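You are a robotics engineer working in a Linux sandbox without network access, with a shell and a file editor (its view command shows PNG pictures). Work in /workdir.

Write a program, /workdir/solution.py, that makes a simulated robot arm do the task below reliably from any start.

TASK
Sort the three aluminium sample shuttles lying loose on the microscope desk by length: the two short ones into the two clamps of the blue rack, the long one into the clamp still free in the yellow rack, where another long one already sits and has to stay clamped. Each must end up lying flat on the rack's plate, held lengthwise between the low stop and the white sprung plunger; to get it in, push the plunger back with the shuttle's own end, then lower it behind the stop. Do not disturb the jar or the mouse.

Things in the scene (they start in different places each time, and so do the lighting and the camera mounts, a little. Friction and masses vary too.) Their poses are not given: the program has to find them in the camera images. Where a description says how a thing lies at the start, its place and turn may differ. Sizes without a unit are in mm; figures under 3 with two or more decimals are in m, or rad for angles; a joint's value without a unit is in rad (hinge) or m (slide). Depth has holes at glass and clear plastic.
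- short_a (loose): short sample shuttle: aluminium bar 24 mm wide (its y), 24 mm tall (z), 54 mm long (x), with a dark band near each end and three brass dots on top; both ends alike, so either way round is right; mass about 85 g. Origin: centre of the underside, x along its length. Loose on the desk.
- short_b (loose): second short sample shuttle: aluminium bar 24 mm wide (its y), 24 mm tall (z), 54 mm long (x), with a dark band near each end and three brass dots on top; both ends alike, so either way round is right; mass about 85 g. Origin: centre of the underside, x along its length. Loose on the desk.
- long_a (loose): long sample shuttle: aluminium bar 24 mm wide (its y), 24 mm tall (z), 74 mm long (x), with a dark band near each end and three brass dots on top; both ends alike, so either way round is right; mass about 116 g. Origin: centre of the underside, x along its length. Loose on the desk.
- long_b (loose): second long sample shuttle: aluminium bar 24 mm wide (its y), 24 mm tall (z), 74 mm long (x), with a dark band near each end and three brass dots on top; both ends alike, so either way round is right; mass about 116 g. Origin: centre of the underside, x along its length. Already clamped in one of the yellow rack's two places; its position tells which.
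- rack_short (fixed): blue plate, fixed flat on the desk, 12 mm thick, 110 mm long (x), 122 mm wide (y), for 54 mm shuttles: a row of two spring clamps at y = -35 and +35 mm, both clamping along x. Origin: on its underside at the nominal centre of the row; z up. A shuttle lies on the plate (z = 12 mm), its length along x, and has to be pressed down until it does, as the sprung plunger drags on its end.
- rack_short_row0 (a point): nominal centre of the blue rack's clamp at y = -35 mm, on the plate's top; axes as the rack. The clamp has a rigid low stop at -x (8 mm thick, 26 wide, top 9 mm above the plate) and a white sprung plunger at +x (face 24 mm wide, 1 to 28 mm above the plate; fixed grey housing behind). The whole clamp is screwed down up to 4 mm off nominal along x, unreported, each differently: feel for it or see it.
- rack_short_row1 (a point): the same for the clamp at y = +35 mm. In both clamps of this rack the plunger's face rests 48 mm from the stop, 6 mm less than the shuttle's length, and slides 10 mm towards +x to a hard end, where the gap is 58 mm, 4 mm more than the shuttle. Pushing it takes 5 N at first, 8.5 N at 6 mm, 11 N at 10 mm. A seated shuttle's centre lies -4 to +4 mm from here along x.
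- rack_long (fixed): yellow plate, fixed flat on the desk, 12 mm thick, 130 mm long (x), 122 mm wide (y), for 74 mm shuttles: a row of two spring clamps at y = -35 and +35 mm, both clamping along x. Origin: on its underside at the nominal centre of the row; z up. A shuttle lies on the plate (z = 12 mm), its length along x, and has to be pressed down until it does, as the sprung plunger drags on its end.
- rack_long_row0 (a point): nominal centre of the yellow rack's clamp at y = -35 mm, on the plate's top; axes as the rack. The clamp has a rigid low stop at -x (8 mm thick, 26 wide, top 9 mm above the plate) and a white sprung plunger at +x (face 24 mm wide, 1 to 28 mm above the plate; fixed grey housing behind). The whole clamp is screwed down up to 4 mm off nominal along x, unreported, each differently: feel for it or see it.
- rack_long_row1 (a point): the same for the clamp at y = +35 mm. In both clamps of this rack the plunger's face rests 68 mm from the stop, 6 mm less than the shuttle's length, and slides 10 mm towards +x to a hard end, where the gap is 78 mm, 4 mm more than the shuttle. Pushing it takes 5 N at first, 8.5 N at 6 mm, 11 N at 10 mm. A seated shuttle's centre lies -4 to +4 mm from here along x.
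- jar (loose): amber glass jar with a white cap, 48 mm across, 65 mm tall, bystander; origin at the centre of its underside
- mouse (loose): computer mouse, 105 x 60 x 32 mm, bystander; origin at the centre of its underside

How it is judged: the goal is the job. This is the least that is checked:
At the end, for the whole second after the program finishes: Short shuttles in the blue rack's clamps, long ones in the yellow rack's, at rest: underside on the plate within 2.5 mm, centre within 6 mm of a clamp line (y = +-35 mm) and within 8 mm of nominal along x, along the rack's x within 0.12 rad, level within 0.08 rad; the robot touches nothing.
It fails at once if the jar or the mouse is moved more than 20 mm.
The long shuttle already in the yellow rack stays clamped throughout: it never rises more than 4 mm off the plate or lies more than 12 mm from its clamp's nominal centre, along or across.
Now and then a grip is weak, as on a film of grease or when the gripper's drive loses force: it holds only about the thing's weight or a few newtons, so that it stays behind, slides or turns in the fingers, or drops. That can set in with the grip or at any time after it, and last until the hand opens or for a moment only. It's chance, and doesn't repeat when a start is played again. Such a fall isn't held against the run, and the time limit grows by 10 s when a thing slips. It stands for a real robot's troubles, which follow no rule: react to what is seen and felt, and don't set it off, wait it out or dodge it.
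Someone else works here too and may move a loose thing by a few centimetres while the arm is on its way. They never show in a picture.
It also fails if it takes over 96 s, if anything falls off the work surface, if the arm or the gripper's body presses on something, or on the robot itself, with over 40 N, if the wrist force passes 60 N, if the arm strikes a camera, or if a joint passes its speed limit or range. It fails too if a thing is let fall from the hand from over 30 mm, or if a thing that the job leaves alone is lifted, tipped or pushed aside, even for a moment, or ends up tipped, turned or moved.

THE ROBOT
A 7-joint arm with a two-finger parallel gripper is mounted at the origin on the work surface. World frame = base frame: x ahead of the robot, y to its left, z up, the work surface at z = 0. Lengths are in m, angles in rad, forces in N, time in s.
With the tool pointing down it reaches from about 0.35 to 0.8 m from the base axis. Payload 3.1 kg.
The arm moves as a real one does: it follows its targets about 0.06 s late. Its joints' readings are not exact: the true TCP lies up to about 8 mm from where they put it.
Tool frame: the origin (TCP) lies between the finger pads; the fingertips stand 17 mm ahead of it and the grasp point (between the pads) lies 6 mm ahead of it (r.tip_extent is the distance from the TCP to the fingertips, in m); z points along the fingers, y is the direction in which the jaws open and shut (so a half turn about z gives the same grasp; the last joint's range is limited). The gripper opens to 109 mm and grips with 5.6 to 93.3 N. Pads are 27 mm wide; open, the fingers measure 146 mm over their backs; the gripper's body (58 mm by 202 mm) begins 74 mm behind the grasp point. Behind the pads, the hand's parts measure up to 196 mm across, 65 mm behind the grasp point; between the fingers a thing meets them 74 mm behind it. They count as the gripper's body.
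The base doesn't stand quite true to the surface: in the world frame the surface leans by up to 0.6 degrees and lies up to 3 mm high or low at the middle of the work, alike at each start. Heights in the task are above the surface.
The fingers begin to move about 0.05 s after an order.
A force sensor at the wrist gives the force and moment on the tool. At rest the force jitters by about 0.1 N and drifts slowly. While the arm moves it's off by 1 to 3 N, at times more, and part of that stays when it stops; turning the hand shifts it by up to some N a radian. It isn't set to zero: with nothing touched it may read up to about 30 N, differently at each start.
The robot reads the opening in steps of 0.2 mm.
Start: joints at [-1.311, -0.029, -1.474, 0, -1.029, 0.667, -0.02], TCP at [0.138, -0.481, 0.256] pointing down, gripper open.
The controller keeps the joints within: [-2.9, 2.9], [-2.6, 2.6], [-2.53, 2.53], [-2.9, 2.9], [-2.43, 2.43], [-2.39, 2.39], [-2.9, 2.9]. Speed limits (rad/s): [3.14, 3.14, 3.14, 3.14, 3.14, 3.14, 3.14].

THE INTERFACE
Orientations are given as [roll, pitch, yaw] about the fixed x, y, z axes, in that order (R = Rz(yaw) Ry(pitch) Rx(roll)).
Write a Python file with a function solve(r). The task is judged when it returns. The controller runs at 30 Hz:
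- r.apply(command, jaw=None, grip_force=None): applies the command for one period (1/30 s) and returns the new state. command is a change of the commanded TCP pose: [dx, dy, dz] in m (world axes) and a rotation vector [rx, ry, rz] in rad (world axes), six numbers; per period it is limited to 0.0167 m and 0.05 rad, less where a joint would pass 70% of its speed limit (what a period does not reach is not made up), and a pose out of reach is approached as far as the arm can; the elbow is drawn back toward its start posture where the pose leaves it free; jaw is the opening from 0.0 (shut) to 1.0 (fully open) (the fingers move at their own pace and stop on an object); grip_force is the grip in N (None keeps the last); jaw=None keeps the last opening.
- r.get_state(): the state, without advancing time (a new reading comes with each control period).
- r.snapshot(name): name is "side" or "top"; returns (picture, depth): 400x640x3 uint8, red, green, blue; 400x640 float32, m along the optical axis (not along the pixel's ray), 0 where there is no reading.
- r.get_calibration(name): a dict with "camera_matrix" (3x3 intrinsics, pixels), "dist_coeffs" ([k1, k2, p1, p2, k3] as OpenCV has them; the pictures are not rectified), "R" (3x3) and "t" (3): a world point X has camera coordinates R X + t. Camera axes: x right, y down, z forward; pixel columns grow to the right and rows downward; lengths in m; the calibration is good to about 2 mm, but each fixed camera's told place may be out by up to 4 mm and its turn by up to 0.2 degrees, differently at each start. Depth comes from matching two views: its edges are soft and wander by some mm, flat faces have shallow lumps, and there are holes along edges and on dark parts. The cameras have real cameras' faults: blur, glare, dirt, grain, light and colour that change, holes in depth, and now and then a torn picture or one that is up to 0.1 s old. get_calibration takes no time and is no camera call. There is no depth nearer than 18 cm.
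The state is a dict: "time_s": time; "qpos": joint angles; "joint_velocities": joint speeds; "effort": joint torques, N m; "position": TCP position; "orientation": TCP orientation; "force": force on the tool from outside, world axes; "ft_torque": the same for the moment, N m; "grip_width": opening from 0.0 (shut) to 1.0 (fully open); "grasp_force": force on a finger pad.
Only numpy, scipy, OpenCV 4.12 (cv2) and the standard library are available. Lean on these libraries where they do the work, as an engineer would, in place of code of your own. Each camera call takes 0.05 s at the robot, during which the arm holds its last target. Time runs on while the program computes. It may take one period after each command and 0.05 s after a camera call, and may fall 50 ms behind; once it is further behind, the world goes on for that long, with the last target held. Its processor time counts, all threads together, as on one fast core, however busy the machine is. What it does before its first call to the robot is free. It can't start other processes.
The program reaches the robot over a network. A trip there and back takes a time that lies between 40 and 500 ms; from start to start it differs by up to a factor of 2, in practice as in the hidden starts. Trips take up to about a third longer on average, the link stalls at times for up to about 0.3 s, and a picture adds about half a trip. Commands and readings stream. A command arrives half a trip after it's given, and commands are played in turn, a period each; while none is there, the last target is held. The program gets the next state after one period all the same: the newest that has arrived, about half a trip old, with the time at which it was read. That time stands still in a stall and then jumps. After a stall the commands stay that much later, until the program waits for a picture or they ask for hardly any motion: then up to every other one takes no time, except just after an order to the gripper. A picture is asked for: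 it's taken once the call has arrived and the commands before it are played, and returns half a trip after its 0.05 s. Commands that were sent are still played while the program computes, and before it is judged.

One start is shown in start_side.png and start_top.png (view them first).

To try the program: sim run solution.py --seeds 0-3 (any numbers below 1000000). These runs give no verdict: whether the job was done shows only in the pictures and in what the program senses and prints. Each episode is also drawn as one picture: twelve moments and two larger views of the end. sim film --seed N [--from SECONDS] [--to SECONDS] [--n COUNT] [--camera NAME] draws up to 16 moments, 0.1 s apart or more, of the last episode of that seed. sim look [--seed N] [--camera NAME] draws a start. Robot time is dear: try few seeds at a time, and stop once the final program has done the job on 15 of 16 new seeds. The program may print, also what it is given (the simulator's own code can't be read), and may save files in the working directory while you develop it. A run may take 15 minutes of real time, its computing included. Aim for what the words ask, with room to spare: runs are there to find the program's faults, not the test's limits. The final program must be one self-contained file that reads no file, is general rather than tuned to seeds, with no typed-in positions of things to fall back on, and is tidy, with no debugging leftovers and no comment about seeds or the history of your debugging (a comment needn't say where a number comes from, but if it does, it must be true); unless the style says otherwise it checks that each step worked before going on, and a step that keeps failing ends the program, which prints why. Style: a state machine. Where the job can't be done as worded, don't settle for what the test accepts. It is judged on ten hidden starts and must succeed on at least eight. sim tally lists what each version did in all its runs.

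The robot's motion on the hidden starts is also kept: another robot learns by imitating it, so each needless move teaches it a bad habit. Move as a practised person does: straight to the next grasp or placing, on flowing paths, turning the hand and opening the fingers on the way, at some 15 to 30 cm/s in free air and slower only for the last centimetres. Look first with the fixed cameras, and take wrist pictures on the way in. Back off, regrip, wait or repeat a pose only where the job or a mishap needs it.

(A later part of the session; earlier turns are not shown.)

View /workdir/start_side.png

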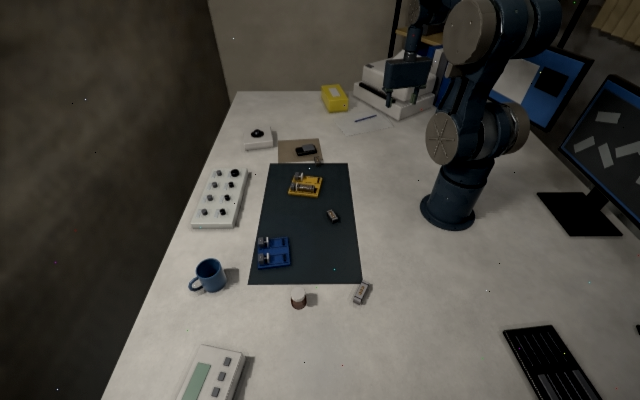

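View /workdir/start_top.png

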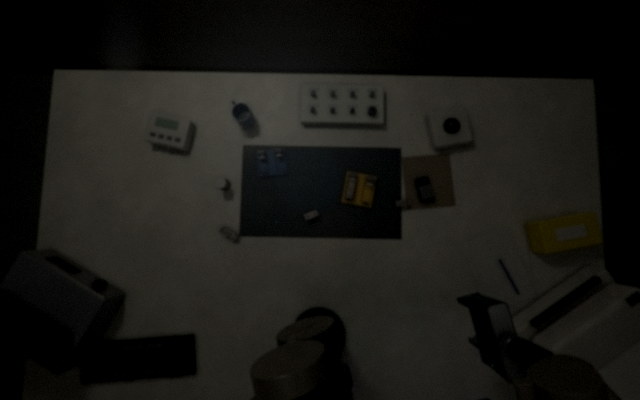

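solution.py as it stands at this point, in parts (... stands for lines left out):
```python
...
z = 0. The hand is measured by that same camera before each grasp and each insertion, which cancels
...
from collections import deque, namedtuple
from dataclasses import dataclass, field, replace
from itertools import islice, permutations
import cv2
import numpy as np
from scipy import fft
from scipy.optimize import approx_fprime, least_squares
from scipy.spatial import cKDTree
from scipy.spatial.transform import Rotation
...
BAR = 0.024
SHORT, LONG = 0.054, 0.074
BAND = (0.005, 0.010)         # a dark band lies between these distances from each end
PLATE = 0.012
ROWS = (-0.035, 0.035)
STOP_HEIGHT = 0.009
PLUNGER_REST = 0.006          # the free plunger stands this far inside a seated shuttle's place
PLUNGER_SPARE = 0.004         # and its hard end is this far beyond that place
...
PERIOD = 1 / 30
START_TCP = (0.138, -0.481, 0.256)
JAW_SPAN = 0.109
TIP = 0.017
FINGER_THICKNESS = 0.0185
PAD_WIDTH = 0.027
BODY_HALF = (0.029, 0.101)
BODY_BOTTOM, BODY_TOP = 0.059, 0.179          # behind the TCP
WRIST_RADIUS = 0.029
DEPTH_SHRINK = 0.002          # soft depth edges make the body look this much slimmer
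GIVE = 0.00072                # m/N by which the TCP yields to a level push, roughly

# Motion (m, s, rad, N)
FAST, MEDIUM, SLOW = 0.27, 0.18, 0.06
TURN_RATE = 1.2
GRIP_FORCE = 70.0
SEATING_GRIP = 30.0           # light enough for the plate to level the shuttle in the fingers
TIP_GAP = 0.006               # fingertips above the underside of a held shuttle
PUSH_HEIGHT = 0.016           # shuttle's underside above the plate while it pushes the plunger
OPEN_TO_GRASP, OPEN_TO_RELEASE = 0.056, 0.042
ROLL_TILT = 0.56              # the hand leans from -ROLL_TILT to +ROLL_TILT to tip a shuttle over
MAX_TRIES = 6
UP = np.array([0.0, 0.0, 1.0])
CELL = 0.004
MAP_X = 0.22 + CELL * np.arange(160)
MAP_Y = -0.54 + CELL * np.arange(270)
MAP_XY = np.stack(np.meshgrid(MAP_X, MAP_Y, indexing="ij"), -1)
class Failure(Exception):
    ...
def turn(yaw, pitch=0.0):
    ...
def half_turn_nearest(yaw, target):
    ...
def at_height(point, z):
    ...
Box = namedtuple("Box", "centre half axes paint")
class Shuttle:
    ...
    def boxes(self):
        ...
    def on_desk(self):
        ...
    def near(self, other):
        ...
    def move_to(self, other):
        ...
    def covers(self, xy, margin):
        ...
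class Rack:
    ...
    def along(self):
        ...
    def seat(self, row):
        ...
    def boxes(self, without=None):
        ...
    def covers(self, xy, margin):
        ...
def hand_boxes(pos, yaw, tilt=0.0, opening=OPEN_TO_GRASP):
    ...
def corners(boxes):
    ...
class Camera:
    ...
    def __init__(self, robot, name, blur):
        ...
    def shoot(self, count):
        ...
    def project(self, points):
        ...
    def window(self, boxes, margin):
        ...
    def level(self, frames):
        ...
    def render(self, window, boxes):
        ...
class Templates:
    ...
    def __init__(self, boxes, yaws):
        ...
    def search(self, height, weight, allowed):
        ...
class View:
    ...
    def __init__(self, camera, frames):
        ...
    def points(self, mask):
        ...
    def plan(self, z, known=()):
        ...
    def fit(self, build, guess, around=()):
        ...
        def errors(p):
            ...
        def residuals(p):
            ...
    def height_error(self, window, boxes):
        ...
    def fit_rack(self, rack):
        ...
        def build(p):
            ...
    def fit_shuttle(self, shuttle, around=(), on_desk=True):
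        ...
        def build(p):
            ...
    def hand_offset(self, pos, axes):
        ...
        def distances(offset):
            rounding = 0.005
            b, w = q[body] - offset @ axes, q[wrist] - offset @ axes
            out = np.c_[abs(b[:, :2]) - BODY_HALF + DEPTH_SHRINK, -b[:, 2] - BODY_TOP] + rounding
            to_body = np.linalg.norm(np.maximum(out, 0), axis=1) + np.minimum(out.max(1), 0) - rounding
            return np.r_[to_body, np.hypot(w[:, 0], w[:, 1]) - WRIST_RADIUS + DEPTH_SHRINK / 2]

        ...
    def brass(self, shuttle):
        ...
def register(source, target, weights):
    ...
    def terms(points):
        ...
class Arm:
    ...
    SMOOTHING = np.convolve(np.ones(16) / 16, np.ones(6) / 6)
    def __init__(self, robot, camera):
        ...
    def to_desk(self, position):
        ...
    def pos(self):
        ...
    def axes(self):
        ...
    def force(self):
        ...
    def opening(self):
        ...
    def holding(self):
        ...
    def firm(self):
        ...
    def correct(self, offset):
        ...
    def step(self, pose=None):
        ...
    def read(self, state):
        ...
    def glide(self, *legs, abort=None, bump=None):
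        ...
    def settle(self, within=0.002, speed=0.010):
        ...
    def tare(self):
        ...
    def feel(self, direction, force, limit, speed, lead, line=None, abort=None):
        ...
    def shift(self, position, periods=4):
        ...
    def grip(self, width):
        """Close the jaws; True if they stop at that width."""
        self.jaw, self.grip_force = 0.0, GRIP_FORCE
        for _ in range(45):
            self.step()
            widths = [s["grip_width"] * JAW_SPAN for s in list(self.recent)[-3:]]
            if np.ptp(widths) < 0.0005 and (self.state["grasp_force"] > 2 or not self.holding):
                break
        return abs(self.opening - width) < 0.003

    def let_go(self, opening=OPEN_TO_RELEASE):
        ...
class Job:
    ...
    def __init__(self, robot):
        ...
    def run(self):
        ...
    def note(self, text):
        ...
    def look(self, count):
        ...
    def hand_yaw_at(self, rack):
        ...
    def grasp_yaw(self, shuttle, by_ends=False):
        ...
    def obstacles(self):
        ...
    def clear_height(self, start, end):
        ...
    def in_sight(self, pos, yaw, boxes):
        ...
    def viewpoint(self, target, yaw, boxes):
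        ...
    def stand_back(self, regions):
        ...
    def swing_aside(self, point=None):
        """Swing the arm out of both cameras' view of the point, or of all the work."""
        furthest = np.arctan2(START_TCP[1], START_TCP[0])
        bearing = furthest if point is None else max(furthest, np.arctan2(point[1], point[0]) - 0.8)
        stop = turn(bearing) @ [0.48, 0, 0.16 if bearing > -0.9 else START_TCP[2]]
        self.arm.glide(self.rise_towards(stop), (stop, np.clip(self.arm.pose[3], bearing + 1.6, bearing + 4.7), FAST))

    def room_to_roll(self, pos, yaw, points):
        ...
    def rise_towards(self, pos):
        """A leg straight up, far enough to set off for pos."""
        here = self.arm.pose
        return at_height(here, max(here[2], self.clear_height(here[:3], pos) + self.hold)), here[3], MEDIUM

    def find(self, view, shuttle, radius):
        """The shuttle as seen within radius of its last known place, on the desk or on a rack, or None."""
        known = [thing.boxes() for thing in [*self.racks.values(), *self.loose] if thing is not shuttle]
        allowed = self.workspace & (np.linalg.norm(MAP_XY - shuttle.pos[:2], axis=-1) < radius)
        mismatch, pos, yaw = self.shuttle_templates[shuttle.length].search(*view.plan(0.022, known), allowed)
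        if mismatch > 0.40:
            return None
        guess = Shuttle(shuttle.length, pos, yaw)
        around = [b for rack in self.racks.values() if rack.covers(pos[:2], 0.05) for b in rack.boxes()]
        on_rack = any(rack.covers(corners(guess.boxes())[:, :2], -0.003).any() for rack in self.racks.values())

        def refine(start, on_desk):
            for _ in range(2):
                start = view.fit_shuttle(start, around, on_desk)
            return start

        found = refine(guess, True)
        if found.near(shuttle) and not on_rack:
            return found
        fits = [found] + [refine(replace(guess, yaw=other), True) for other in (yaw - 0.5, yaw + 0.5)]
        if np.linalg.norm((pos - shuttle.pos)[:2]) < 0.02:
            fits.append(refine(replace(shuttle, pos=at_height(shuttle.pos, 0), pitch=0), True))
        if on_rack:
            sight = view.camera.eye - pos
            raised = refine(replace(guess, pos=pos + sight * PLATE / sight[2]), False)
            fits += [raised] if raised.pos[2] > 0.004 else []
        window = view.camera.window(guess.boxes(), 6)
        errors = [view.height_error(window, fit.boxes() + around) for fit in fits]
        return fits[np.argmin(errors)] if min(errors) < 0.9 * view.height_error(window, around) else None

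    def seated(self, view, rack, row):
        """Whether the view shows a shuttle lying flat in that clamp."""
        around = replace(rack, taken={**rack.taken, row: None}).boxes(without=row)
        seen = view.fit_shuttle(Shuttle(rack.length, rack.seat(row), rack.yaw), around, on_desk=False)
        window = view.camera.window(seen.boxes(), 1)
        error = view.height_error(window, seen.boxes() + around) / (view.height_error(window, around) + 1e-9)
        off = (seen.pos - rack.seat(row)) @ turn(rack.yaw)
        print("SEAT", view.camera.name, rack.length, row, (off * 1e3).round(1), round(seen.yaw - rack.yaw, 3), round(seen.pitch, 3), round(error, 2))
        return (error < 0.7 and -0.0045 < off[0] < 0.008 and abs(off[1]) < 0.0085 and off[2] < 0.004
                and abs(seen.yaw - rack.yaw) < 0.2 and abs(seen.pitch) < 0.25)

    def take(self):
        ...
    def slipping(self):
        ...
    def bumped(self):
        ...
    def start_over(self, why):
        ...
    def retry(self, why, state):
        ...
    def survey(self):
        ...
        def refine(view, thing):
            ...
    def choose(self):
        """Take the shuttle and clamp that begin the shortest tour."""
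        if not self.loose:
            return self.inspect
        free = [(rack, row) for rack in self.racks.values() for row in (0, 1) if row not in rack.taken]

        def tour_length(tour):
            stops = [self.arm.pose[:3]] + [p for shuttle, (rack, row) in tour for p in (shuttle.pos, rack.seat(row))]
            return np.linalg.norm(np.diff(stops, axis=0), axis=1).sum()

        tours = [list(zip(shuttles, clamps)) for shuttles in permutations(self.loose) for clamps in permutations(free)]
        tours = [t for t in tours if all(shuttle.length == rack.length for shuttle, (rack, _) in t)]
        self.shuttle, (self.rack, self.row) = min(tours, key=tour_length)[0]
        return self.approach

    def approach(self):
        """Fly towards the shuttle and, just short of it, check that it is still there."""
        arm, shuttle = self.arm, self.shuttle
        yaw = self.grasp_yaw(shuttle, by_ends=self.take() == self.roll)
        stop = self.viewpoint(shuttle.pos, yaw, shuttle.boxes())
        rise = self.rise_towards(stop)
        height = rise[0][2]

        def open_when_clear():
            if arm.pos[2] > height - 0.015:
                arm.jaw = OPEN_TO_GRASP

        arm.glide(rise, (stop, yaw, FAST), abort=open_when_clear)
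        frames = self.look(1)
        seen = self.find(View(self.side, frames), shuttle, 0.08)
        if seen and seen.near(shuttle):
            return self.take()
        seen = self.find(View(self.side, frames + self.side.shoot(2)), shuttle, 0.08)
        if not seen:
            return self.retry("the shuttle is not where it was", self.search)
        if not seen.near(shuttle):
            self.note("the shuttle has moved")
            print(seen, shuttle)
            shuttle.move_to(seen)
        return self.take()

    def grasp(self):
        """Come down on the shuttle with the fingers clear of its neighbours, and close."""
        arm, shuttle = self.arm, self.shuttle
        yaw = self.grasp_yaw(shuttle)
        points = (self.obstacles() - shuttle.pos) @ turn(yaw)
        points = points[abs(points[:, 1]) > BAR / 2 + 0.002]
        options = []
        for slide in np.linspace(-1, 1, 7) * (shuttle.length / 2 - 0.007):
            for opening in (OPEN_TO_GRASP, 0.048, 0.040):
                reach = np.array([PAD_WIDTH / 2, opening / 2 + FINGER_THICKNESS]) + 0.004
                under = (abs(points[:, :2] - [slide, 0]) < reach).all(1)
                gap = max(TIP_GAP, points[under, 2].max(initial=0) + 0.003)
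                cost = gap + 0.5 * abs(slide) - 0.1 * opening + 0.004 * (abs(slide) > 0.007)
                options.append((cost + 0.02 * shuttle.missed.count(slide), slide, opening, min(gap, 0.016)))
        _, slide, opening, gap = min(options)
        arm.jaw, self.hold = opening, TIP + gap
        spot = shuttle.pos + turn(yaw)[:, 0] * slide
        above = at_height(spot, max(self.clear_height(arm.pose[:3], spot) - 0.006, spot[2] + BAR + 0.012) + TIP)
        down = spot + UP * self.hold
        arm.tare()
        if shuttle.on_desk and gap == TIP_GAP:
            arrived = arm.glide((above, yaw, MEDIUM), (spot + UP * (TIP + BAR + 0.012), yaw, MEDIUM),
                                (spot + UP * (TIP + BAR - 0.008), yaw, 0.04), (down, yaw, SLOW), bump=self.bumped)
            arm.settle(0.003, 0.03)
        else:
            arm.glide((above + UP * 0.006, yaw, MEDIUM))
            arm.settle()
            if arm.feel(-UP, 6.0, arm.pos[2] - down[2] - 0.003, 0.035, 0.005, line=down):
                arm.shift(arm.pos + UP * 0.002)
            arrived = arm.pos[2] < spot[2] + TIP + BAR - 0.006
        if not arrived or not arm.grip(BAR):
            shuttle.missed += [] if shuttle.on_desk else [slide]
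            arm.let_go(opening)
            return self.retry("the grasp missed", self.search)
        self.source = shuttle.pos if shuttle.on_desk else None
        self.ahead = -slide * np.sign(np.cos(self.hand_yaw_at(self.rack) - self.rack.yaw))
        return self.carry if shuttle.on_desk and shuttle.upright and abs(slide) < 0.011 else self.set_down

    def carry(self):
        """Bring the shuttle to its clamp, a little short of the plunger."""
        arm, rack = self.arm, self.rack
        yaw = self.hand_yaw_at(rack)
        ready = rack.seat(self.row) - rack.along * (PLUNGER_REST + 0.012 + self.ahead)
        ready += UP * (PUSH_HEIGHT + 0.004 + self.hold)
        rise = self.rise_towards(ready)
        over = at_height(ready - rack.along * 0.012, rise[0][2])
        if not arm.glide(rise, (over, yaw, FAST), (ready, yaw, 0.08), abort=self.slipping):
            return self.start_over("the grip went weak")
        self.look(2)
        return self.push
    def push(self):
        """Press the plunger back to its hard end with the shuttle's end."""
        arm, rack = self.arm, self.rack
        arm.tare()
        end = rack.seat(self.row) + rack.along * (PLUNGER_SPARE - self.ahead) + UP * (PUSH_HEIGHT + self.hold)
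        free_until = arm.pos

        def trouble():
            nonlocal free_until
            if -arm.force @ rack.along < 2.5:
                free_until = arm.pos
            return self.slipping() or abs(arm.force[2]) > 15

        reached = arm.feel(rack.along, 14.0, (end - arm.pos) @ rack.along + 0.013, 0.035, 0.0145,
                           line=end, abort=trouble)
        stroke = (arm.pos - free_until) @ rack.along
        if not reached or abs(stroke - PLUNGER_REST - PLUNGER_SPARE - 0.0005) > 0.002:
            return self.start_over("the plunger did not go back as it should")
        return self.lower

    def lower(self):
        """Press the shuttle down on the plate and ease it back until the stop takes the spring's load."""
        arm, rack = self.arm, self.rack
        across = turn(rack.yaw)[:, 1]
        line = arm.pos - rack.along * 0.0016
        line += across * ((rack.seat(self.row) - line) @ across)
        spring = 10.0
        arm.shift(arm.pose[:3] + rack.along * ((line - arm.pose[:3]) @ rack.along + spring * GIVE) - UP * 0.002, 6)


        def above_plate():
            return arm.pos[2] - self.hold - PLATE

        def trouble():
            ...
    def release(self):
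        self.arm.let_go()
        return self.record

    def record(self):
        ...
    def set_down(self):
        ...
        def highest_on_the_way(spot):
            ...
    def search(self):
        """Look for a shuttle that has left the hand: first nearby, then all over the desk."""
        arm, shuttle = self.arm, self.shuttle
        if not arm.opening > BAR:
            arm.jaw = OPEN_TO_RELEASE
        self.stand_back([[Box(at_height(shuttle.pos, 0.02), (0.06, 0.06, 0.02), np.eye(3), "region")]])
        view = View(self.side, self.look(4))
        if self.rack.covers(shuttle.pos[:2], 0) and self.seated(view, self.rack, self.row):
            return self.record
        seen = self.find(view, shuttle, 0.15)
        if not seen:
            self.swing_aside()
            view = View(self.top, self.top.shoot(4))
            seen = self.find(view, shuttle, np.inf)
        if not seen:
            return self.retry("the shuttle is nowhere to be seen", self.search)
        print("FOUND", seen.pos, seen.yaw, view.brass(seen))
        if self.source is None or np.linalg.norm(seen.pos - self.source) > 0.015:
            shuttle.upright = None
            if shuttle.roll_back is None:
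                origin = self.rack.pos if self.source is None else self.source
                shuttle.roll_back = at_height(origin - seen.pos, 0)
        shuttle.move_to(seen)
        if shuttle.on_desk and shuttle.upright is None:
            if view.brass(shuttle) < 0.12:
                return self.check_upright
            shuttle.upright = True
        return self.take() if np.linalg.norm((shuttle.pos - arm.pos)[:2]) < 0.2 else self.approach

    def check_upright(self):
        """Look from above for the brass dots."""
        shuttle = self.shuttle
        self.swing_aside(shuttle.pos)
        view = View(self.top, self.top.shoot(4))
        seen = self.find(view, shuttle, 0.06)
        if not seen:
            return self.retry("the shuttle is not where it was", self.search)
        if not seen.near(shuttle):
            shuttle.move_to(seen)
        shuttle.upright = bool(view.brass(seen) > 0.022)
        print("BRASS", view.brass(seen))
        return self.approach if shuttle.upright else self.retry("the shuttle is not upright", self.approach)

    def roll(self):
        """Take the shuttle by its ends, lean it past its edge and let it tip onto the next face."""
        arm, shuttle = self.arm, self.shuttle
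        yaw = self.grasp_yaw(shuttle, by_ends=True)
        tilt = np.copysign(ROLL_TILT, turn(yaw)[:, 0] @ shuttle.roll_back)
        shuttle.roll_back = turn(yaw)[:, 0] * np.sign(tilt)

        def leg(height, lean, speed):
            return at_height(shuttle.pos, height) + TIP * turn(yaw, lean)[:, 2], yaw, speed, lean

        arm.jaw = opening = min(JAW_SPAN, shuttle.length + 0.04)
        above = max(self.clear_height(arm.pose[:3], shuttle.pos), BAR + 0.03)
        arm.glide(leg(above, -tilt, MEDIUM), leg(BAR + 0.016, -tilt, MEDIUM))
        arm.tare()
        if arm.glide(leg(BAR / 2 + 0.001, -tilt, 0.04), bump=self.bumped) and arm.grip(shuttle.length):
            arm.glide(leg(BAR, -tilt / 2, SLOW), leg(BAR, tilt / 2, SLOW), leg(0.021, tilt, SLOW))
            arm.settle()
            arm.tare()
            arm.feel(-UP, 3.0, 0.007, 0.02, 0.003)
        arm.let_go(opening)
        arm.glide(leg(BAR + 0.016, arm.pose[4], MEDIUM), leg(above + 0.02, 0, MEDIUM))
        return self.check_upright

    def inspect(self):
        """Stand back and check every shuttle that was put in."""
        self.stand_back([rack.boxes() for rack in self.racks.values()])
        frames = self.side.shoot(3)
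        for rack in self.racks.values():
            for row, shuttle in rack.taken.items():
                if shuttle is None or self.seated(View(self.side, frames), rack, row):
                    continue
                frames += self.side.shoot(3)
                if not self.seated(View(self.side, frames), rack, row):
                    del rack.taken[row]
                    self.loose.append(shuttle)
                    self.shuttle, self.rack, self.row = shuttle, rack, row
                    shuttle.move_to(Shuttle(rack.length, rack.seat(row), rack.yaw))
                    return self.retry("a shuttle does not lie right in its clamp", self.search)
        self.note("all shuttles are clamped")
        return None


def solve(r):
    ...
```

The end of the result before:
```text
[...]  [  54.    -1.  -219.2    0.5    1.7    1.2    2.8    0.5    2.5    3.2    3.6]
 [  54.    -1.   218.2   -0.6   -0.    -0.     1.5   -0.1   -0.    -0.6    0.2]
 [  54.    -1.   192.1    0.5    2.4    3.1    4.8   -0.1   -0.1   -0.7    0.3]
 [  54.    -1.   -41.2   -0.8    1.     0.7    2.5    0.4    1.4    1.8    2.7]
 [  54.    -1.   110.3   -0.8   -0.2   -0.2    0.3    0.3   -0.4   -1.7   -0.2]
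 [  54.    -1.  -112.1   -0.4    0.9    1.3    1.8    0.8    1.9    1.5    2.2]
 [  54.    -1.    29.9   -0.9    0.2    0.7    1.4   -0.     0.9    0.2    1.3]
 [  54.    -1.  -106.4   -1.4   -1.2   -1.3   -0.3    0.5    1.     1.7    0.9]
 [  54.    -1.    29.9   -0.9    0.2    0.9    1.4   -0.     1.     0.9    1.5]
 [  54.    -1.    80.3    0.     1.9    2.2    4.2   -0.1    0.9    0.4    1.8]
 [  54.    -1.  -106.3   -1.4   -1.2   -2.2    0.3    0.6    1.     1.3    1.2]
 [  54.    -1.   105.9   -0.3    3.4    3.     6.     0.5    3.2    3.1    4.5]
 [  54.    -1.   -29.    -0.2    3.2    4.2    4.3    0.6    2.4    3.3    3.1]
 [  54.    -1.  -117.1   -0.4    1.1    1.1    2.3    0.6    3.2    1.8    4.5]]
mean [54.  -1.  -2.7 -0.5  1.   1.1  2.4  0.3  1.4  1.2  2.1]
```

```bash
cd /workdir; python3 - <<'E'
s=open('solution.py').read()
def rep(a,b):
    global s
    assert a in s,a
    s=s.replace(a,b)
def between(a,b,new):
    global s
    i=s.index(a);j=s.index(b,i);s=s[:i]+new+s[j:]
rep("DEPTH_SHRINK = 0.002          # soft depth edges make the body look this much slimmer","DEPTH_SHRINK = 0.003          # in depth, the hand's sides appear set back by about this much")
rep("DEPTH_SHRINK / 2","DEPTH_SHRINK")
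between("        self.jaw, self.grip_force = 0.0, GRIP_FORCE\n","        return abs(self.opening - width)",'''        self.jaw, self.grip_force, before = 0.0, GRIP_FORCE, self.opening
        for _ in range(45):
            self.step()
            openings = [s["grip_width"] * JAW_SPAN for s in list(self.recent)[-3:]]
            if np.ptp(openings) < 0.0005 and self.opening < before - 0.002:
                break
''')
between("        known = [thing.boxes()","        guess = Shuttle(",'''        others = [thing for thing in self.loose if thing is not shuttle]
        plan = view.plan(0.022, [thing.boxes() for thing in [*self.racks.values(), *others]])
        distance = np.linalg.norm(MAP_XY - shuttle.pos[:2], axis=-1)
        allowed = self.workspace & (distance < radius)
        if np.isfinite(radius):
            for other in others:
                allowed &= distance < np.linalg.norm(MAP_XY - other.pos[:2], axis=-1)
        templates = self.shuttle_templates[shuttle.length]
        mismatch, pos, yaw = templates.search(*plan, allowed & (distance < 0.01))
        if mismatch > 0.14:
            mismatch, pos, yaw = templates.search(*plan, allowed)
        if mismatch > 0.40:
            return None
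''')
rep("off[2] < 0.004","off[2] < 0.005")
rep("min(gap, 0.016)","min(gap, 0.014)")
rep("arrived = arm.pos[2] < spot[2] + TIP + BAR - 0.006","arrived = arm.pos[2] < spot[2] + TIP + BAR - 0.005")
rep("        down = spot + UP * self.hold\n","        down = spot + UP * self.hold\n        speed = FAST if np.linalg.norm(above - arm.pose[:3]) > 0.12 else MEDIUM\n")
rep("arm.glide((above, yaw, MEDIUM), (spot","arm.glide((above, yaw, speed), (spot")
rep("(above + UP * 0.006, yaw, MEDIUM)","(above + UP * 0.006, yaw, speed)")
rep("        return self.approach\n\n    def approach","        self.source = self.shuttle.pos\n        return self.approach\n\n    def approach")
rep("yaw = self.grasp_yaw(shuttle, by_ends=self.take() == self.roll)","yaw = self.grasp_yaw(shuttle)")
rep('''            return self.record
        seen = self.find''','''            return self.press_home
        seen = self.find''')
rep("at_height(origin - seen.pos, 0)","at_height(seen.pos - origin, 0)")
rep("        return self.take() if np.linalg.norm((shuttle.pos - arm.pos)[:2]) < 0.2 else self.approach\n","        return self.take()\n")
rep('''        if not seen.near(shuttle):
            shuttle.move_to(seen)
        shuttle.upright''','''        shuttle.move_to(seen)
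        shuttle.upright''')
rep('''self.approach if shuttle.upright else self.retry("the shuttle is not upright", self.approach)''','''self.take() if shuttle.upright else self.retry("the shuttle is not upright", self.take())''')
between("        arm.glide(leg(above, -tilt","    def inspect(",'''        arm.tare()
        arrived = arm.glide(leg(above, -tilt, FAST), leg(BAR + 0.018, -tilt, MEDIUM),
                            leg(BAR / 2 + 0.001, -tilt, 0.04), bump=self.bumped)
        arm.settle(0.003, 0.03)
        if arrived and arm.grip(shuttle.length):
            arm.glide(leg(BAR, -tilt / 2, SLOW), leg(BAR, tilt / 2, SLOW), leg(0.021, tilt, SLOW))
            arm.settle()
            arm.tare()
            arm.feel(-UP, 3.0, 0.007, 0.02, 0.003)
        arm.let_go(opening)
        shuttle.upright = None
        return self.check_upright

    def press_home(self):
        """Press with closed fingers on a shuttle that was left in its clamp before it was felt to be down."""
        arm, yaw = self.arm, self.hand_yaw_at(self.rack)
        top = self.rack.seat(self.row) + UP * (BAR + TIP)
        arm.jaw = 0.0
        arm.glide((top + UP * 0.035, yaw, MEDIUM), (top + UP * 0.010, yaw, MEDIUM))
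        arm.settle()
        arm.tare()
        pressed = arm.feel(-UP, 15.0, 0.016, 0.025, 0.0035, line=top)
        self.hold, proud = TIP + TIP_GAP, arm.pos[2] - top[2]
        print("PROUD", proud)
        if pressed and proud < 0.004:
            return self.record
        self.shuttle.move_to(Shuttle(self.shuttle.length, self.rack.seat(self.row) + UP * proud, self.rack.yaw))
        arm.glide(self.rise_towards(top))
        return self.retry("the shuttle cannot be pressed down", self.grasp)

''')
rep("self.clear_height(here[:3], pos) + self.hold)), here[3], MEDIUM","self.clear_height(here[:3], pos) + self.hold)), here[3], MEDIUM, here[4]")
rep("        self.arm.glide(self.rise_towards(stop), (stop, np.clip","        self.arm.glide(self.rise_towards(stop), (stop, np.clip")
open('solution.py','w').write(s)
E
sed -n '/^class Job/,$p' solution.py
```

```text
class Job:
    """The state machine. Each state is a method that returns the next state, or None at the end."""

    def __init__(self, robot):
        turns = np.arange(36) * np.pi / 18
        origin = np.zeros(3)
        self.rack_templates = {
            (length, rows): Templates(Rack(length, origin, 0, taken=dict.fromkeys(rows)).boxes(), turns)
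            for length, rows in ((LONG, (0,)), (LONG, (1,)), (SHORT, ()))}
        self.shuttle_templates = {
            length: Templates(Shuttle(length, origin, 0).boxes(), turns[:18]) for length in (SHORT, LONG)}
        reach = np.linalg.norm(MAP_XY, axis=-1)
        self.workspace = (reach > 0.30) & (reach < 0.80) & (abs(MAP_XY - [0.54, 0]) < [0.28, 0.50]).all(-1)
        self.robot = robot
        self.top, self.side = Camera(robot, "top", 1.1), Camera(robot, "side", 0.6)
        self.arm = None
        self.racks, self.loose = {}, []
        self.clutter = np.zeros((0, 3))       # points on everything raised, other than shuttles
        self.shuttle = self.rack = self.row = None        # the shuttle in work and its clamp
        self.hold = TIP + TIP_GAP             # TCP above the held shuttle's underside
        self.ahead = 0.0                      # its centre ahead of the TCP, along the rack
        self.source = None                    # where on the desk it was taken from
        self.surveys = 0

    def run(self):
        state = self.survey
        while state:
            state = state()

    def note(self, text):
        print(f"{self.robot.get_state()['time_s']:5.1f} s  {text}")

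    # ---- helpers

    def look(self, count):
        """A side view from the resting arm, which also updates the hand's offset."""
        arm, frames, offsets = self.arm, [], []
        arm.settle()
        while len(frames) < count + 2:
            frames += self.side.shoot(1)
            arm.read(self.robot.get_state())
            offset = View(self.side, frames[-1:]).hand_offset(arm.pos, arm.axes)
            offsets += [] if offset is None else [offset]
            if offsets and len(frames) >= count and np.ptp(offsets[-2:], axis=0).max() < 0.003:
                break
        if offsets:
            arm.correct(np.median(offsets, 0) * [0.6 if arm.offset.any() else 1, 1, 1])     # x is seen least well
        return frames

    def hand_yaw_at(self, rack):
        return half_turn_nearest(rack.yaw, np.pi + np.arctan2(rack.pos[1], rack.pos[0]))

    def grasp_yaw(self, shuttle, by_ends=False):
        """Of the ways to grasp, the one with least turning before and after, within the last joint's range."""
        neutral = np.pi + np.arctan2(shuttle.pos[1], shuttle.pos[0])
        ways = half_turn_nearest(shuttle.yaw + by_ends * np.pi / 2, neutral) + np.pi * np.array([-1, 0, 1])
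        ways = ways[abs(ways - neutral) < 2.5]
        after = neutral if by_ends else self.hand_yaw_at(self.rack)
        return min(ways, key=lambda yaw: abs(yaw - self.arm.pose[3]) + 1.1 * abs(yaw - after))

    def obstacles(self):
        others = [b for s in self.loose if s is not self.shuttle for b in s.boxes()]
        others += [b for rack in self.racks.values() for b in rack.boxes() if b.paint != "plate"]
        tops = [b.centre + b.axes @ np.multiply(b.half, (x, y, 1))
                for b in others for x in (-1, -0.5, 0, 0.5, 1) for y in (-1, 0, 1)]
        return np.vstack([self.clutter, *tops])

    def clear_height(self, start, end):
        """The height at which a shuttle or the fingertips pass safely from start to end."""
        points, way = self.obstacles(), (end - start)[:2]
        share = ((points[:, :2] - start[:2]) @ way / (way @ way + 1e-9)).clip(0, 1)
        near = np.linalg.norm(points[:, :2] - start[:2] - share[:, None] * way, axis=1) < 0.065
        return points[near, 2].max(initial=BAR) + 0.020

    def in_sight(self, pos, yaw, boxes):
        """Whether the side camera sees the boxes past the hand."""
        cover = self.side.render(self.side.window(boxes, 4), hand_boxes(pos, yaw))[1]
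        return cover[..., 0].min() > 0.5

    def viewpoint(self, target, yaw, boxes):
        """The last point on the way to target from which the hand doesn't hide the boxes."""
        back = at_height(self.arm.pose[:3] - target, 0)
        distance = np.linalg.norm(back) + 1e-9
        lowest = self.clear_height(self.arm.pose[:3], target) + TIP + 0.015
        options = [(d, z) for d in np.arange(0, min(distance, 0.13), 0.025) for z in lowest + np.arange(0, 0.17, 0.02)]
        for d, z in sorted(options, key=lambda option: option[0] + 1.2 * option[1]):
            pos = at_height(target + back * d / distance, z)
            if self.in_sight(pos, yaw, boxes):
                break
        return pos

    def stand_back(self, regions):
        """Lift the empty hand and move it the least that shows the side camera each list of boxes."""
        arm = self.arm
        moves = [np.array([x, y, 0]) for x in np.arange(-0.24, 0.13, 0.04) for y in (0, -0.08, -0.16)]
        for move in sorted(moves, key=lambda m: np.linalg.norm(m) + 0.5 * max(m[0], 0)):
            stop = at_height(arm.pose[:3] + move, 0.14)
            if 0.35 < np.linalg.norm(stop[:2]) < 0.76 and all(self.in_sight(stop, arm.pose[3], r) for r in regions):
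                arm.glide(self.rise_towards(stop), (stop, arm.pose[3], FAST))
                return
        self.swing_aside()

    def swing_aside(self, point=None):
        """Swing the arm out of both cameras' view of the point, or of all the work."""
        furthest = np.arctan2(START_TCP[1], START_TCP[0])
        bearing = furthest if point is None else max(furthest, np.arctan2(point[1], point[0]) - 0.8)
        stop = turn(bearing) @ [0.48, 0, 0.16 if bearing > -0.9 else START_TCP[2]]
        self.arm.glide(self.rise_towards(stop), (stop, np.clip(self.arm.pose[3], bearing + 1.6, bearing + 4.7), FAST))

    def room_to_roll(self, pos, yaw, points):
        """Whether the hand can lean both ways over a shuttle lying there, among the obstacle points."""
        for tilt in (-ROLL_TILT, ROLL_TILT):
            up = turn(yaw + np.pi / 2, tilt)[:, 2]
            if not 0.30 < np.linalg.norm((pos + 0.35 * up)[:2]) < 0.76:
                return False
            for box in hand_boxes(at_height(pos, BAR / 2) + TIP * up, yaw + np.pi / 2, tilt, JAW_SPAN)[:2]:
                if (abs((points - box.centre) @ box.axes) < np.add(box.half, 0.008)).all(1).any():
                    return False
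        return True

    def rise_towards(self, pos):
        """A leg straight up, far enough to set off for pos."""
        here = self.arm.pose
        return at_height(here, max(here[2], self.clear_height(here[:3], pos) + self.hold)), here[3], MEDIUM, here[4]

    def find(self, view, shuttle, radius):
        """The shuttle as seen within radius of its last known place, on the desk or on a rack, or None."""
        others = [thing for thing in self.loose if thing is not shuttle]
        plan = view.plan(0.022, [thing.boxes() for thing in [*self.racks.values(), *others]])
        distance = np.linalg.norm(MAP_XY - shuttle.pos[:2], axis=-1)
        allowed = self.workspace & (distance < radius)
        if np.isfinite(radius):
            for other in others:
                allowed &= distance < np.linalg.norm(MAP_XY - other.pos[:2], axis=-1)
        templates = self.shuttle_templates[shuttle.length]
        mismatch, pos, yaw = templates.search(*plan, allowed & (distance < 0.01))
        if mismatch > 0.14:
            mismatch, pos, yaw = templates.search(*plan, allowed)
        if mismatch > 0.40:
            return None
        guess = Shuttle(shuttle.length, pos, yaw)
        around = [b for rack in self.racks.values() if rack.covers(pos[:2], 0.05) for b in rack.boxes()]
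        on_rack = any(rack.covers(corners(guess.boxes())[:, :2], -0.003).any() for rack in self.racks.values())

        def refine(start, on_desk):
            for _ in range(2):
                start = view.fit_shuttle(start, around, on_desk)
            return start

        found = refine(guess, True)
        if found.near(shuttle) and not on_rack:
            return found
        fits = [found] + [refine(replace(guess, yaw=other), True) for other in (yaw - 0.5, yaw + 0.5)]
        if np.linalg.norm((pos - shuttle.pos)[:2]) < 0.02:
            fits.append(refine(replace(shuttle, pos=at_height(shuttle.pos, 0), pitch=0), True))
        if on_rack:
            sight = view.camera.eye - pos
            raised = refine(replace(guess, pos=pos + sight * PLATE / sight[2]), False)
            fits += [raised] if raised.pos[2] > 0.004 else []
        window = view.camera.window(guess.boxes(), 6)
        errors = [view.height_error(window, fit.boxes() + around) for fit in fits]
        return fits[np.argmin(errors)] if min(errors) < 0.9 * view.height_error(window, around) else None

    def seated(self, view, rack, row):
        """Whether the view shows a shuttle lying flat in that clamp."""
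        around = replace(rack, taken={**rack.taken, row: None}).boxes(without=row)
        seen = view.fit_shuttle(Shuttle(rack.length, rack.seat(row), rack.yaw), around, on_desk=False)
        window = view.camera.window(seen.boxes(), 1)
        error = view.height_error(window, seen.boxes() + around) / (view.height_error(window, around) + 1e-9)
        off = (seen.pos - rack.seat(row)) @ turn(rack.yaw)
        print("SEAT", view.camera.name, rack.length, row, (off * 1e3).round(1), round(seen.yaw - rack.yaw, 3), round(seen.pitch, 3), round(error, 2))
        return (error < 0.7 and -0.0045 < off[0] < 0.008 and abs(off[1]) < 0.0085 and off[2] < 0.005
                and abs(seen.yaw - rack.yaw) < 0.2 and abs(seen.pitch) < 0.25)

    def take(self):
        """The state that lays hands on the shuttle."""
        shuttle = self.shuttle
        if shuttle.upright is False and self.room_to_roll(shuttle.pos, shuttle.yaw, self.obstacles()):
            return self.roll
        return self.grasp

    def slipping(self):
        """Whether the grip has failed. While the jaws have the shuttle, its place follows the hand's."""
        if self.arm.holding:
            self.shuttle.move_to(Shuttle(self.shuttle.length, self.arm.pos - UP * self.hold, self.arm.pose[3]))
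        return not self.arm.firm

    def bumped(self):
        return self.arm.pos[2] < TIP + BAR + 0.015 and self.arm.force[2] > 7

    def start_over(self, why):
        """After a mishap with the shuttle in hand: put it down, or look for it if it has gone."""
        if self.arm.holding:
            return self.retry(why, self.set_down)
        return self.retry("the shuttle slipped out", self.search)

    def retry(self, why, state):
        self.shuttle.tries += 1
        self.note(why)
        if self.shuttle.tries >= MAX_TRIES:
            raise Failure(f"{why}, after {MAX_TRIES} tries at this shuttle")
        return state

    # ---- states

    def survey(self):
        """Find both racks and the three shuttles with both cameras."""
        self.surveys += 1
        views = []
        for camera in (self.top, self.side):
            frames = camera.shoot(3)
            if self.surveys == 1:
                camera.level(frames)
            views.append(View(camera, frames))
        top, side = views

        things, allowed, worst = [], self.workspace.copy(), 0
        plan = top.plan(0.015)
        for length in (LONG, SHORT):
            matches = [(*t.search(*plan, allowed), rows) for (size, rows), t in self.rack_templates.items()
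                       if size == length]
            mismatch, pos, yaw, rows = min(matches, key=lambda m: m[0])
            things.append(Rack(length, pos, yaw, taken=dict.fromkeys(rows)))
            allowed &= ~things[-1].covers(MAP_XY, 0.008)
            worst = max(worst, mismatch)
        plan, missing = top.plan(0.022), [SHORT, SHORT, LONG]
        while missing:
            matches = [(*self.shuttle_templates[size].search(*plan, allowed), size) for size in set(missing)]
            mismatch, pos, yaw, length = min(matches, key=lambda m: m[0])
            missing.remove(length)
            things.append(Shuttle(length, pos, yaw))
            allowed &= ~things[-1].covers(MAP_XY, 0.010)
            worst = max(worst, mismatch)
        if worst > 0.28:
            if self.surveys >= MAX_TRIES:
                raise Failure("cannot find both racks and all three shuttles")
            return self.survey

        def refine(view, thing):
            return (view.fit_rack if isinstance(thing, Rack) else view.fit_shuttle)(thing)

        above = [refine(top, thing) for thing in things]
        aside = [refine(side, thing) for thing in above]
        to_side = register(*(np.array([t.pos[:2] for t in seen]) for seen in (above, aside)),
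                           np.array([1, 1, 0.4, 0.4, 0.4]))
        points = top.points((top.depth > 0) & (cv2.erode(top.height, np.ones((2, 2))) > 0.007))
        keep = (points[:, 2] < 0.12) & (abs(points[:, :2] - [0.54, 0]) < [0.32, 0.54]).all(1)
        for thing, a, b in zip(things, above, aside):
            thing.pos = at_height(0.6 * to_side(a.pos[None, :2])[0] + 0.4 * b.pos[:2], 0)
            thing.yaw = 0.7 * a.yaw + 0.3 * b.yaw
            if isinstance(thing, Rack):
                thing.shifts = tuple(np.mean([a.shifts, b.shifts], 0))
                self.racks[thing.length] = thing
            else:
                keep &= ~a.covers(points[:, :2], 0.012)
                self.loose.append(thing)
        self.clutter = np.c_[to_side(points[keep, :2]), points[keep, 2]]
        self.top.eye = self.top.eye + at_height(np.mean([t.pos - a.pos for t, a in zip(things, above)], 0), 0)
        self.arm = Arm(self.robot, self.side)
        return self.choose

    def choose(self):
        """Take the shuttle and clamp that begin the shortest tour."""
        if not self.loose:
            return self.inspect
        free = [(rack, row) for rack in self.racks.values() for row in (0, 1) if row not in rack.taken]

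        def tour_length(tour):
            stops = [self.arm.pose[:3]] + [p for shuttle, (rack, row) in tour for p in (shuttle.pos, rack.seat(row))]
            return np.linalg.norm(np.diff(stops, axis=0), axis=1).sum()

        tours = [list(zip(shuttles, clamps)) for shuttles in permutations(self.loose) for clamps in permutations(free)]
        tours = [t for t in tours if all(shuttle.length == rack.length for shuttle, (rack, _) in t)]
        self.shuttle, (self.rack, self.row) = min(tours, key=tour_length)[0]
        self.source = self.shuttle.pos
        return self.approach

    def approach(self):
        """Fly towards the shuttle and, just short of it, check that it is still there."""
        arm, shuttle = self.arm, self.shuttle
        yaw = self.grasp_yaw(shuttle)
        stop = self.viewpoint(shuttle.pos, yaw, shuttle.boxes())
        rise = self.rise_towards(stop)
        height = rise[0][2]

        def open_when_clear():
            if arm.pos[2] > height - 0.015:
                arm.jaw = OPEN_TO_GRASP

        arm.glide(rise, (stop, yaw, FAST), abort=open_when_clear)
        frames = self.look(1)
        seen = self.find(View(self.side, frames), shuttle, 0.08)
        if seen and seen.near(shuttle):
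            return self.take()
        seen = self.find(View(self.side, frames + self.side.shoot(2)), shuttle, 0.08)
        if not seen:
            return self.retry("the shuttle is not where it was", self.search)
        if not seen.near(shuttle):
            self.note("the shuttle has moved")
            print(seen, shuttle)
            shuttle.move_to(seen)
        return self.take()

    def grasp(self):
        """Come down on the shuttle with the fingers clear of its neighbours, and close."""
        arm, shuttle = self.arm, self.shuttle
        yaw = self.grasp_yaw(shuttle)
        points = (self.obstacles() - shuttle.pos) @ turn(yaw)
        points = points[abs(points[:, 1]) > BAR / 2 + 0.002]
        options = []
        for slide in np.linspace(-1, 1, 7) * (shuttle.length / 2 - 0.007):
            for opening in (OPEN_TO_GRASP, 0.048, 0.040):
                reach = np.array([PAD_WIDTH / 2, opening / 2 + FINGER_THICKNESS]) + 0.004
                under = (abs(points[:, :2] - [slide, 0]) < reach).all(1)
                gap = max(TIP_GAP, points[under, 2].max(initial=0) + 0.003)
                cost = gap + 0.5 * abs(slide) - 0.1 * opening + 0.004 * (abs(slide) > 0.007)
                options.append((cost + 0.02 * shuttle.missed.count(slide), slide, opening, min(gap, 0.014)))
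        _, slide, opening, gap = min(options)
        arm.jaw, self.hold = opening, TIP + gap
        spot = shuttle.pos + turn(yaw)[:, 0] * slide
        above = at_height(spot, max(self.clear_height(arm.pose[:3], spot) - 0.006, spot[2] + BAR + 0.012) + TIP)
        down = spot + UP * self.hold
        speed = FAST if np.linalg.norm(above - arm.pose[:3]) > 0.12 else MEDIUM
        arm.tare()
        if shuttle.on_desk and gap == TIP_GAP:
            arrived = arm.glide((above, yaw, speed), (spot + UP * (TIP + BAR + 0.012), yaw, MEDIUM),
                                (spot + UP * (TIP + BAR - 0.008), yaw, 0.04), (down, yaw, SLOW), bump=self.bumped)
            arm.settle(0.003, 0.03)
        else:
            arm.glide((above + UP * 0.006, yaw, speed))
            arm.settle()
            if arm.feel(-UP, 6.0, arm.pos[2] - down[2] - 0.003, 0.035, 0.005, line=down):
                arm.shift(arm.pos + UP * 0.002)
            arrived = arm.pos[2] < spot[2] + TIP + BAR - 0.005
        if not arrived or not arm.grip(BAR):
            shuttle.missed += [] if shuttle.on_desk else [slide]
            arm.let_go(opening)
            return self.retry("the grasp missed", self.search)
        self.source = shuttle.pos if shuttle.on_desk else None
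        self.ahead = -slide * np.sign(np.cos(self.hand_yaw_at(self.rack) - self.rack.yaw))
        return self.carry if shuttle.on_desk and shuttle.upright and abs(slide) < 0.011 else self.set_down

    def carry(self):
        """Bring the shuttle to its clamp, a little short of the plunger."""
        arm, rack = self.arm, self.rack
        yaw = self.hand_yaw_at(rack)
        ready = rack.seat(self.row) - rack.along * (PLUNGER_REST + 0.012 + self.ahead)
        ready += UP * (PUSH_HEIGHT + 0.004 + self.hold)
        rise = self.rise_towards(ready)
        over = at_height(ready - rack.along * 0.012, rise[0][2])
        if not arm.glide(rise, (over, yaw, FAST), (ready, yaw, 0.08), abort=self.slipping):
            return self.start_over("the grip went weak")
        self.look(2)
        return self.push

    def push(self):
        """Press the plunger back to its hard end with the shuttle's end."""
        arm, rack = self.arm, self.rack
        arm.tare()
        end = rack.seat(self.row) + rack.along * (PLUNGER_SPARE - self.ahead) + UP * (PUSH_HEIGHT + self.hold)
        free_until = arm.pos

        def trouble():
            nonlocal free_until
            if -arm.force @ rack.along < 2.5:
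                free_until = arm.pos
            return self.slipping() or abs(arm.force[2]) > 15

        reached = arm.feel(rack.along, 14.0, (end - arm.pos) @ rack.along + 0.013, 0.035, 0.0145,
                           line=end, abort=trouble)
        stroke = (arm.pos - free_until) @ rack.along
        if not reached or abs(stroke - PLUNGER_REST - PLUNGER_SPARE - 0.0005) > 0.002:
            return self.start_over("the plunger did not go back as it should")
        return self.lower

    def lower(self):
        """Press the shuttle down on the plate and ease it back until the stop takes the spring's load."""
        arm, rack = self.arm, self.rack
        across = turn(rack.yaw)[:, 1]
        line = arm.pos - rack.along * 0.0016
        line += across * ((rack.seat(self.row) - line) @ across)
        spring = 10.0
        arm.shift(arm.pose[:3] + rack.along * ((line - arm.pose[:3]) @ rack.along + spring * GIVE) - UP * 0.002, 6)


        def above_plate():
            return arm.pos[2] - self.hold - PLATE

        def trouble():
            if above_plate() < STOP_HEIGHT / 2:
                arm.grip_force = SEATING_GRIP
            return self.slipping() or -arm.force @ rack.along < 0.7 * spring

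        pressed = arm.feel(-UP, 12.0, above_plate() + 0.005, 0.025, 0.0022, line=line, abort=trouble)
        if pressed and above_plate() < STOP_HEIGHT / 2:
            arm.shift(at_height(arm.pose, arm.pos[2] - 0.0005) - rack.along * 0.002, 2)
            if arm.feel(-rack.along, -1.5, 0.006, 0.035, 0.005):
                return self.release
        if not arm.holding or above_plate() >= STOP_HEIGHT / 2:
            return self.start_over("the shuttle did not go down behind the stop")
        arm.let_go()
        return self.retry("the shuttle could not be felt in its seat", self.search)

    def release(self):
        self.arm.let_go()
        return self.record

    def record(self):
        self.loose.remove(self.shuttle)
        self.rack.taken[self.row] = self.shuttle
        self.note(f"a {self.shuttle.length * 1000:.0f} mm shuttle is clamped")
        return self.choose

    def set_down(self):
        """Put a badly held shuttle on a free piece of desk close by, to take it afresh."""
        arm, yaw = self.arm, self.arm.pose[3]
        arm.grip_force = GRIP_FORCE
        start = arm.pos
        if self.rack.covers(start[:2], 0) and self.source is not None:
            start = start - self.rack.along * 0.018
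        points, axes = self.obstacles(), turn(yaw)[:2, :2]
        points = points[np.linalg.norm(points[:, :2] - start[:2], axis=1) < 0.35]
        tree, footprint = cKDTree(points[:, :2] @ axes / [self.shuttle.length / 2 + 0.008, 0.040]), 1.0

        def highest_on_the_way(spot):
            way = np.linspace(start[:2], spot, 8) @ axes / [self.shuttle.length / 2 + 0.008, 0.040]
            return points[np.concatenate(tree.query_ball_point(way, footprint, p=np.inf)).astype(int), 2].max(initial=0)

        spots = MAP_XY[::3, ::3][self.workspace[::3, ::3]]
        spots = spots[(abs(np.linalg.norm(spots, axis=1) - 0.54) < 0.16) & (abs(spots[:, 1]) < 0.40)]
        spots = spots[np.isinf(cKDTree(points[:, :2]).query(spots, distance_upper_bound=0.06)[0])]
        if self.source is not None and self.shuttle.upright:
            spots = np.vstack([spots, self.source[:2]])
        spots = spots[np.argsort(np.linalg.norm(spots - start[:2], axis=1))]
        if not self.shuttle.upright:
            roomy = (xy for xy in spots[::2] if self.room_to_roll(at_height(xy, 0), yaw, points[::2]))
            spots = list(islice(roomy, 3)) or spots
        spot = min(spots[:30], key=lambda xy: np.linalg.norm(xy - start[:2]) + 2 * highest_on_the_way(xy))
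        low = self.hold + 0.018               # leaves room for a shuttle that has slid down or turned
        height = max(start[2], highest_on_the_way(spot) + low)
        legs = [(start, yaw, SLOW), (at_height(start, height), yaw, MEDIUM),
                (at_height(spot, height), yaw, MEDIUM), (at_height(spot, min(height, low + 0.004)), yaw, MEDIUM)]
        if arm.glide(*legs, abort=lambda: self.slipping() and not arm.holding):
            arm.settle()
            arm.tare()
            arm.feel(-UP, 4.0, arm.pos[2] - TIP - 0.006, 0.03, 0.004, abort=lambda: not arm.holding)
            self.source = at_height(spot, 0) if arm.holding else None
            arm.let_go(OPEN_TO_GRASP)
        return self.search

    def search(self):
        """Look for a shuttle that has left the hand: first nearby, then all over the desk."""
        arm, shuttle = self.arm, self.shuttle
        if not arm.opening > BAR:
            arm.jaw = OPEN_TO_RELEASE
        self.stand_back([[Box(at_height(shuttle.pos, 0.02), (0.06, 0.06, 0.02), np.eye(3), "region")]])
        view = View(self.side, self.look(4))
        if self.rack.covers(shuttle.pos[:2], 0) and self.seated(view, self.rack, self.row):
            return self.press_home
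        seen = self.find(view, shuttle, 0.15)
        if not seen:
            self.swing_aside()
            view = View(self.top, self.top.shoot(4))
            seen = self.find(view, shuttle, np.inf)
        if not seen:
            return self.retry("the shuttle is nowhere to be seen", self.search)
        print("FOUND", seen.pos, seen.yaw, view.brass(seen))
        if self.source is None or np.linalg.norm(seen.pos - self.source) > 0.015:
            shuttle.upright = None
            if shuttle.roll_back is None:
                origin = self.rack.pos if self.source is None else self.source
                shuttle.roll_back = at_height(seen.pos - origin, 0)
        shuttle.move_to(seen)
        if shuttle.on_desk and shuttle.upright is None:
            if view.brass(shuttle) < 0.12:
                return self.check_upright
            shuttle.upright = True
        return self.take()

    def check_upright(self):
        """Look from above for the brass dots."""
        shuttle = self.shuttle
        self.swing_aside(shuttle.pos)
        view = View(self.top, self.top.shoot(4))
        seen = self.find(view, shuttle, 0.06)
        if not seen:
            return self.retry("the shuttle is not where it was", self.search)
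        shuttle.move_to(seen)
        shuttle.upright = bool(view.brass(seen) > 0.022)
        print("BRASS", view.brass(seen))
        return self.take() if shuttle.upright else self.retry("the shuttle is not upright", self.take())

    def roll(self):
        """Take the shuttle by its ends, lean it past its edge and let it tip onto the next face."""
        arm, shuttle = self.arm, self.shuttle
        yaw = self.grasp_yaw(shuttle, by_ends=True)
        tilt = np.copysign(ROLL_TILT, turn(yaw)[:, 0] @ shuttle.roll_back)
        shuttle.roll_back = turn(yaw)[:, 0] * np.sign(tilt)

        def leg(height, lean, speed):
            return at_height(shuttle.pos, height) + TIP * turn(yaw, lean)[:, 2], yaw, speed, lean

        arm.jaw = opening = min(JAW_SPAN, shuttle.length + 0.04)
        above = max(self.clear_height(arm.pose[:3], shuttle.pos), BAR + 0.03)
        arm.tare()
        arrived = arm.glide(leg(above, -tilt, FAST), leg(BAR + 0.018, -tilt, MEDIUM),
                            leg(BAR / 2 + 0.001, -tilt, 0.04), bump=self.bumped)
        arm.settle(0.003, 0.03)
        if arrived and arm.grip(shuttle.length):
            arm.glide(leg(BAR, -tilt / 2, SLOW), leg(BAR, tilt / 2, SLOW), leg(0.021, tilt, SLOW))
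            arm.settle()
            arm.tare()
            arm.feel(-UP, 3.0, 0.007, 0.02, 0.003)
        arm.let_go(opening)
        shuttle.upright = None
        return self.check_upright

    def press_home(self):
        """Press with closed fingers on a shuttle that was left in its clamp before it was felt to be down."""
        arm, yaw = self.arm, self.hand_yaw_at(self.rack)
        top = self.rack.seat(self.row) + UP * (BAR + TIP)
        arm.jaw = 0.0
        arm.glide((top + UP * 0.035, yaw, MEDIUM), (top + UP * 0.010, yaw, MEDIUM))
        arm.settle()
        arm.tare()
        pressed = arm.feel(-UP, 15.0, 0.016, 0.025, 0.0035, line=top)
        self.hold, proud = TIP + TIP_GAP, arm.pos[2] - top[2]
        print("PROUD", proud)
        if pressed and proud < 0.004:
            return self.record
        self.shuttle.move_to(Shuttle(self.shuttle.length, self.rack.seat(self.row) + UP * proud, self.rack.yaw))
        arm.glide(self.rise_towards(top))
        return self.retry("the shuttle cannot be pressed down", self.grasp)

    def inspect(self):
        """Stand back and check every shuttle that was put in."""
        self.stand_back([rack.boxes() for rack in self.racks.values()])
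        frames = self.side.shoot(3)
        for rack in self.racks.values():
            for row, shuttle in rack.taken.items():
                if shuttle is None or self.seated(View(self.side, frames), rack, row):
                    continue
                frames += self.side.shoot(3)
                if not self.seated(View(self.side, frames), rack, row):
                    del rack.taken[row]
                    self.loose.append(shuttle)
                    self.shuttle, self.rack, self.row = shuttle, rack, row
                    shuttle.move_to(Shuttle(rack.length, rack.seat(row), rack.yaw))
                    return self.retry("a shuttle does not lie right in its clamp", self.search)
        self.note("all shuttles are clamped")
        return None


def solve(r):
    try:
        Job(r).run()
    except Failure as failure:
        print(f"stopped: {failure}")
```

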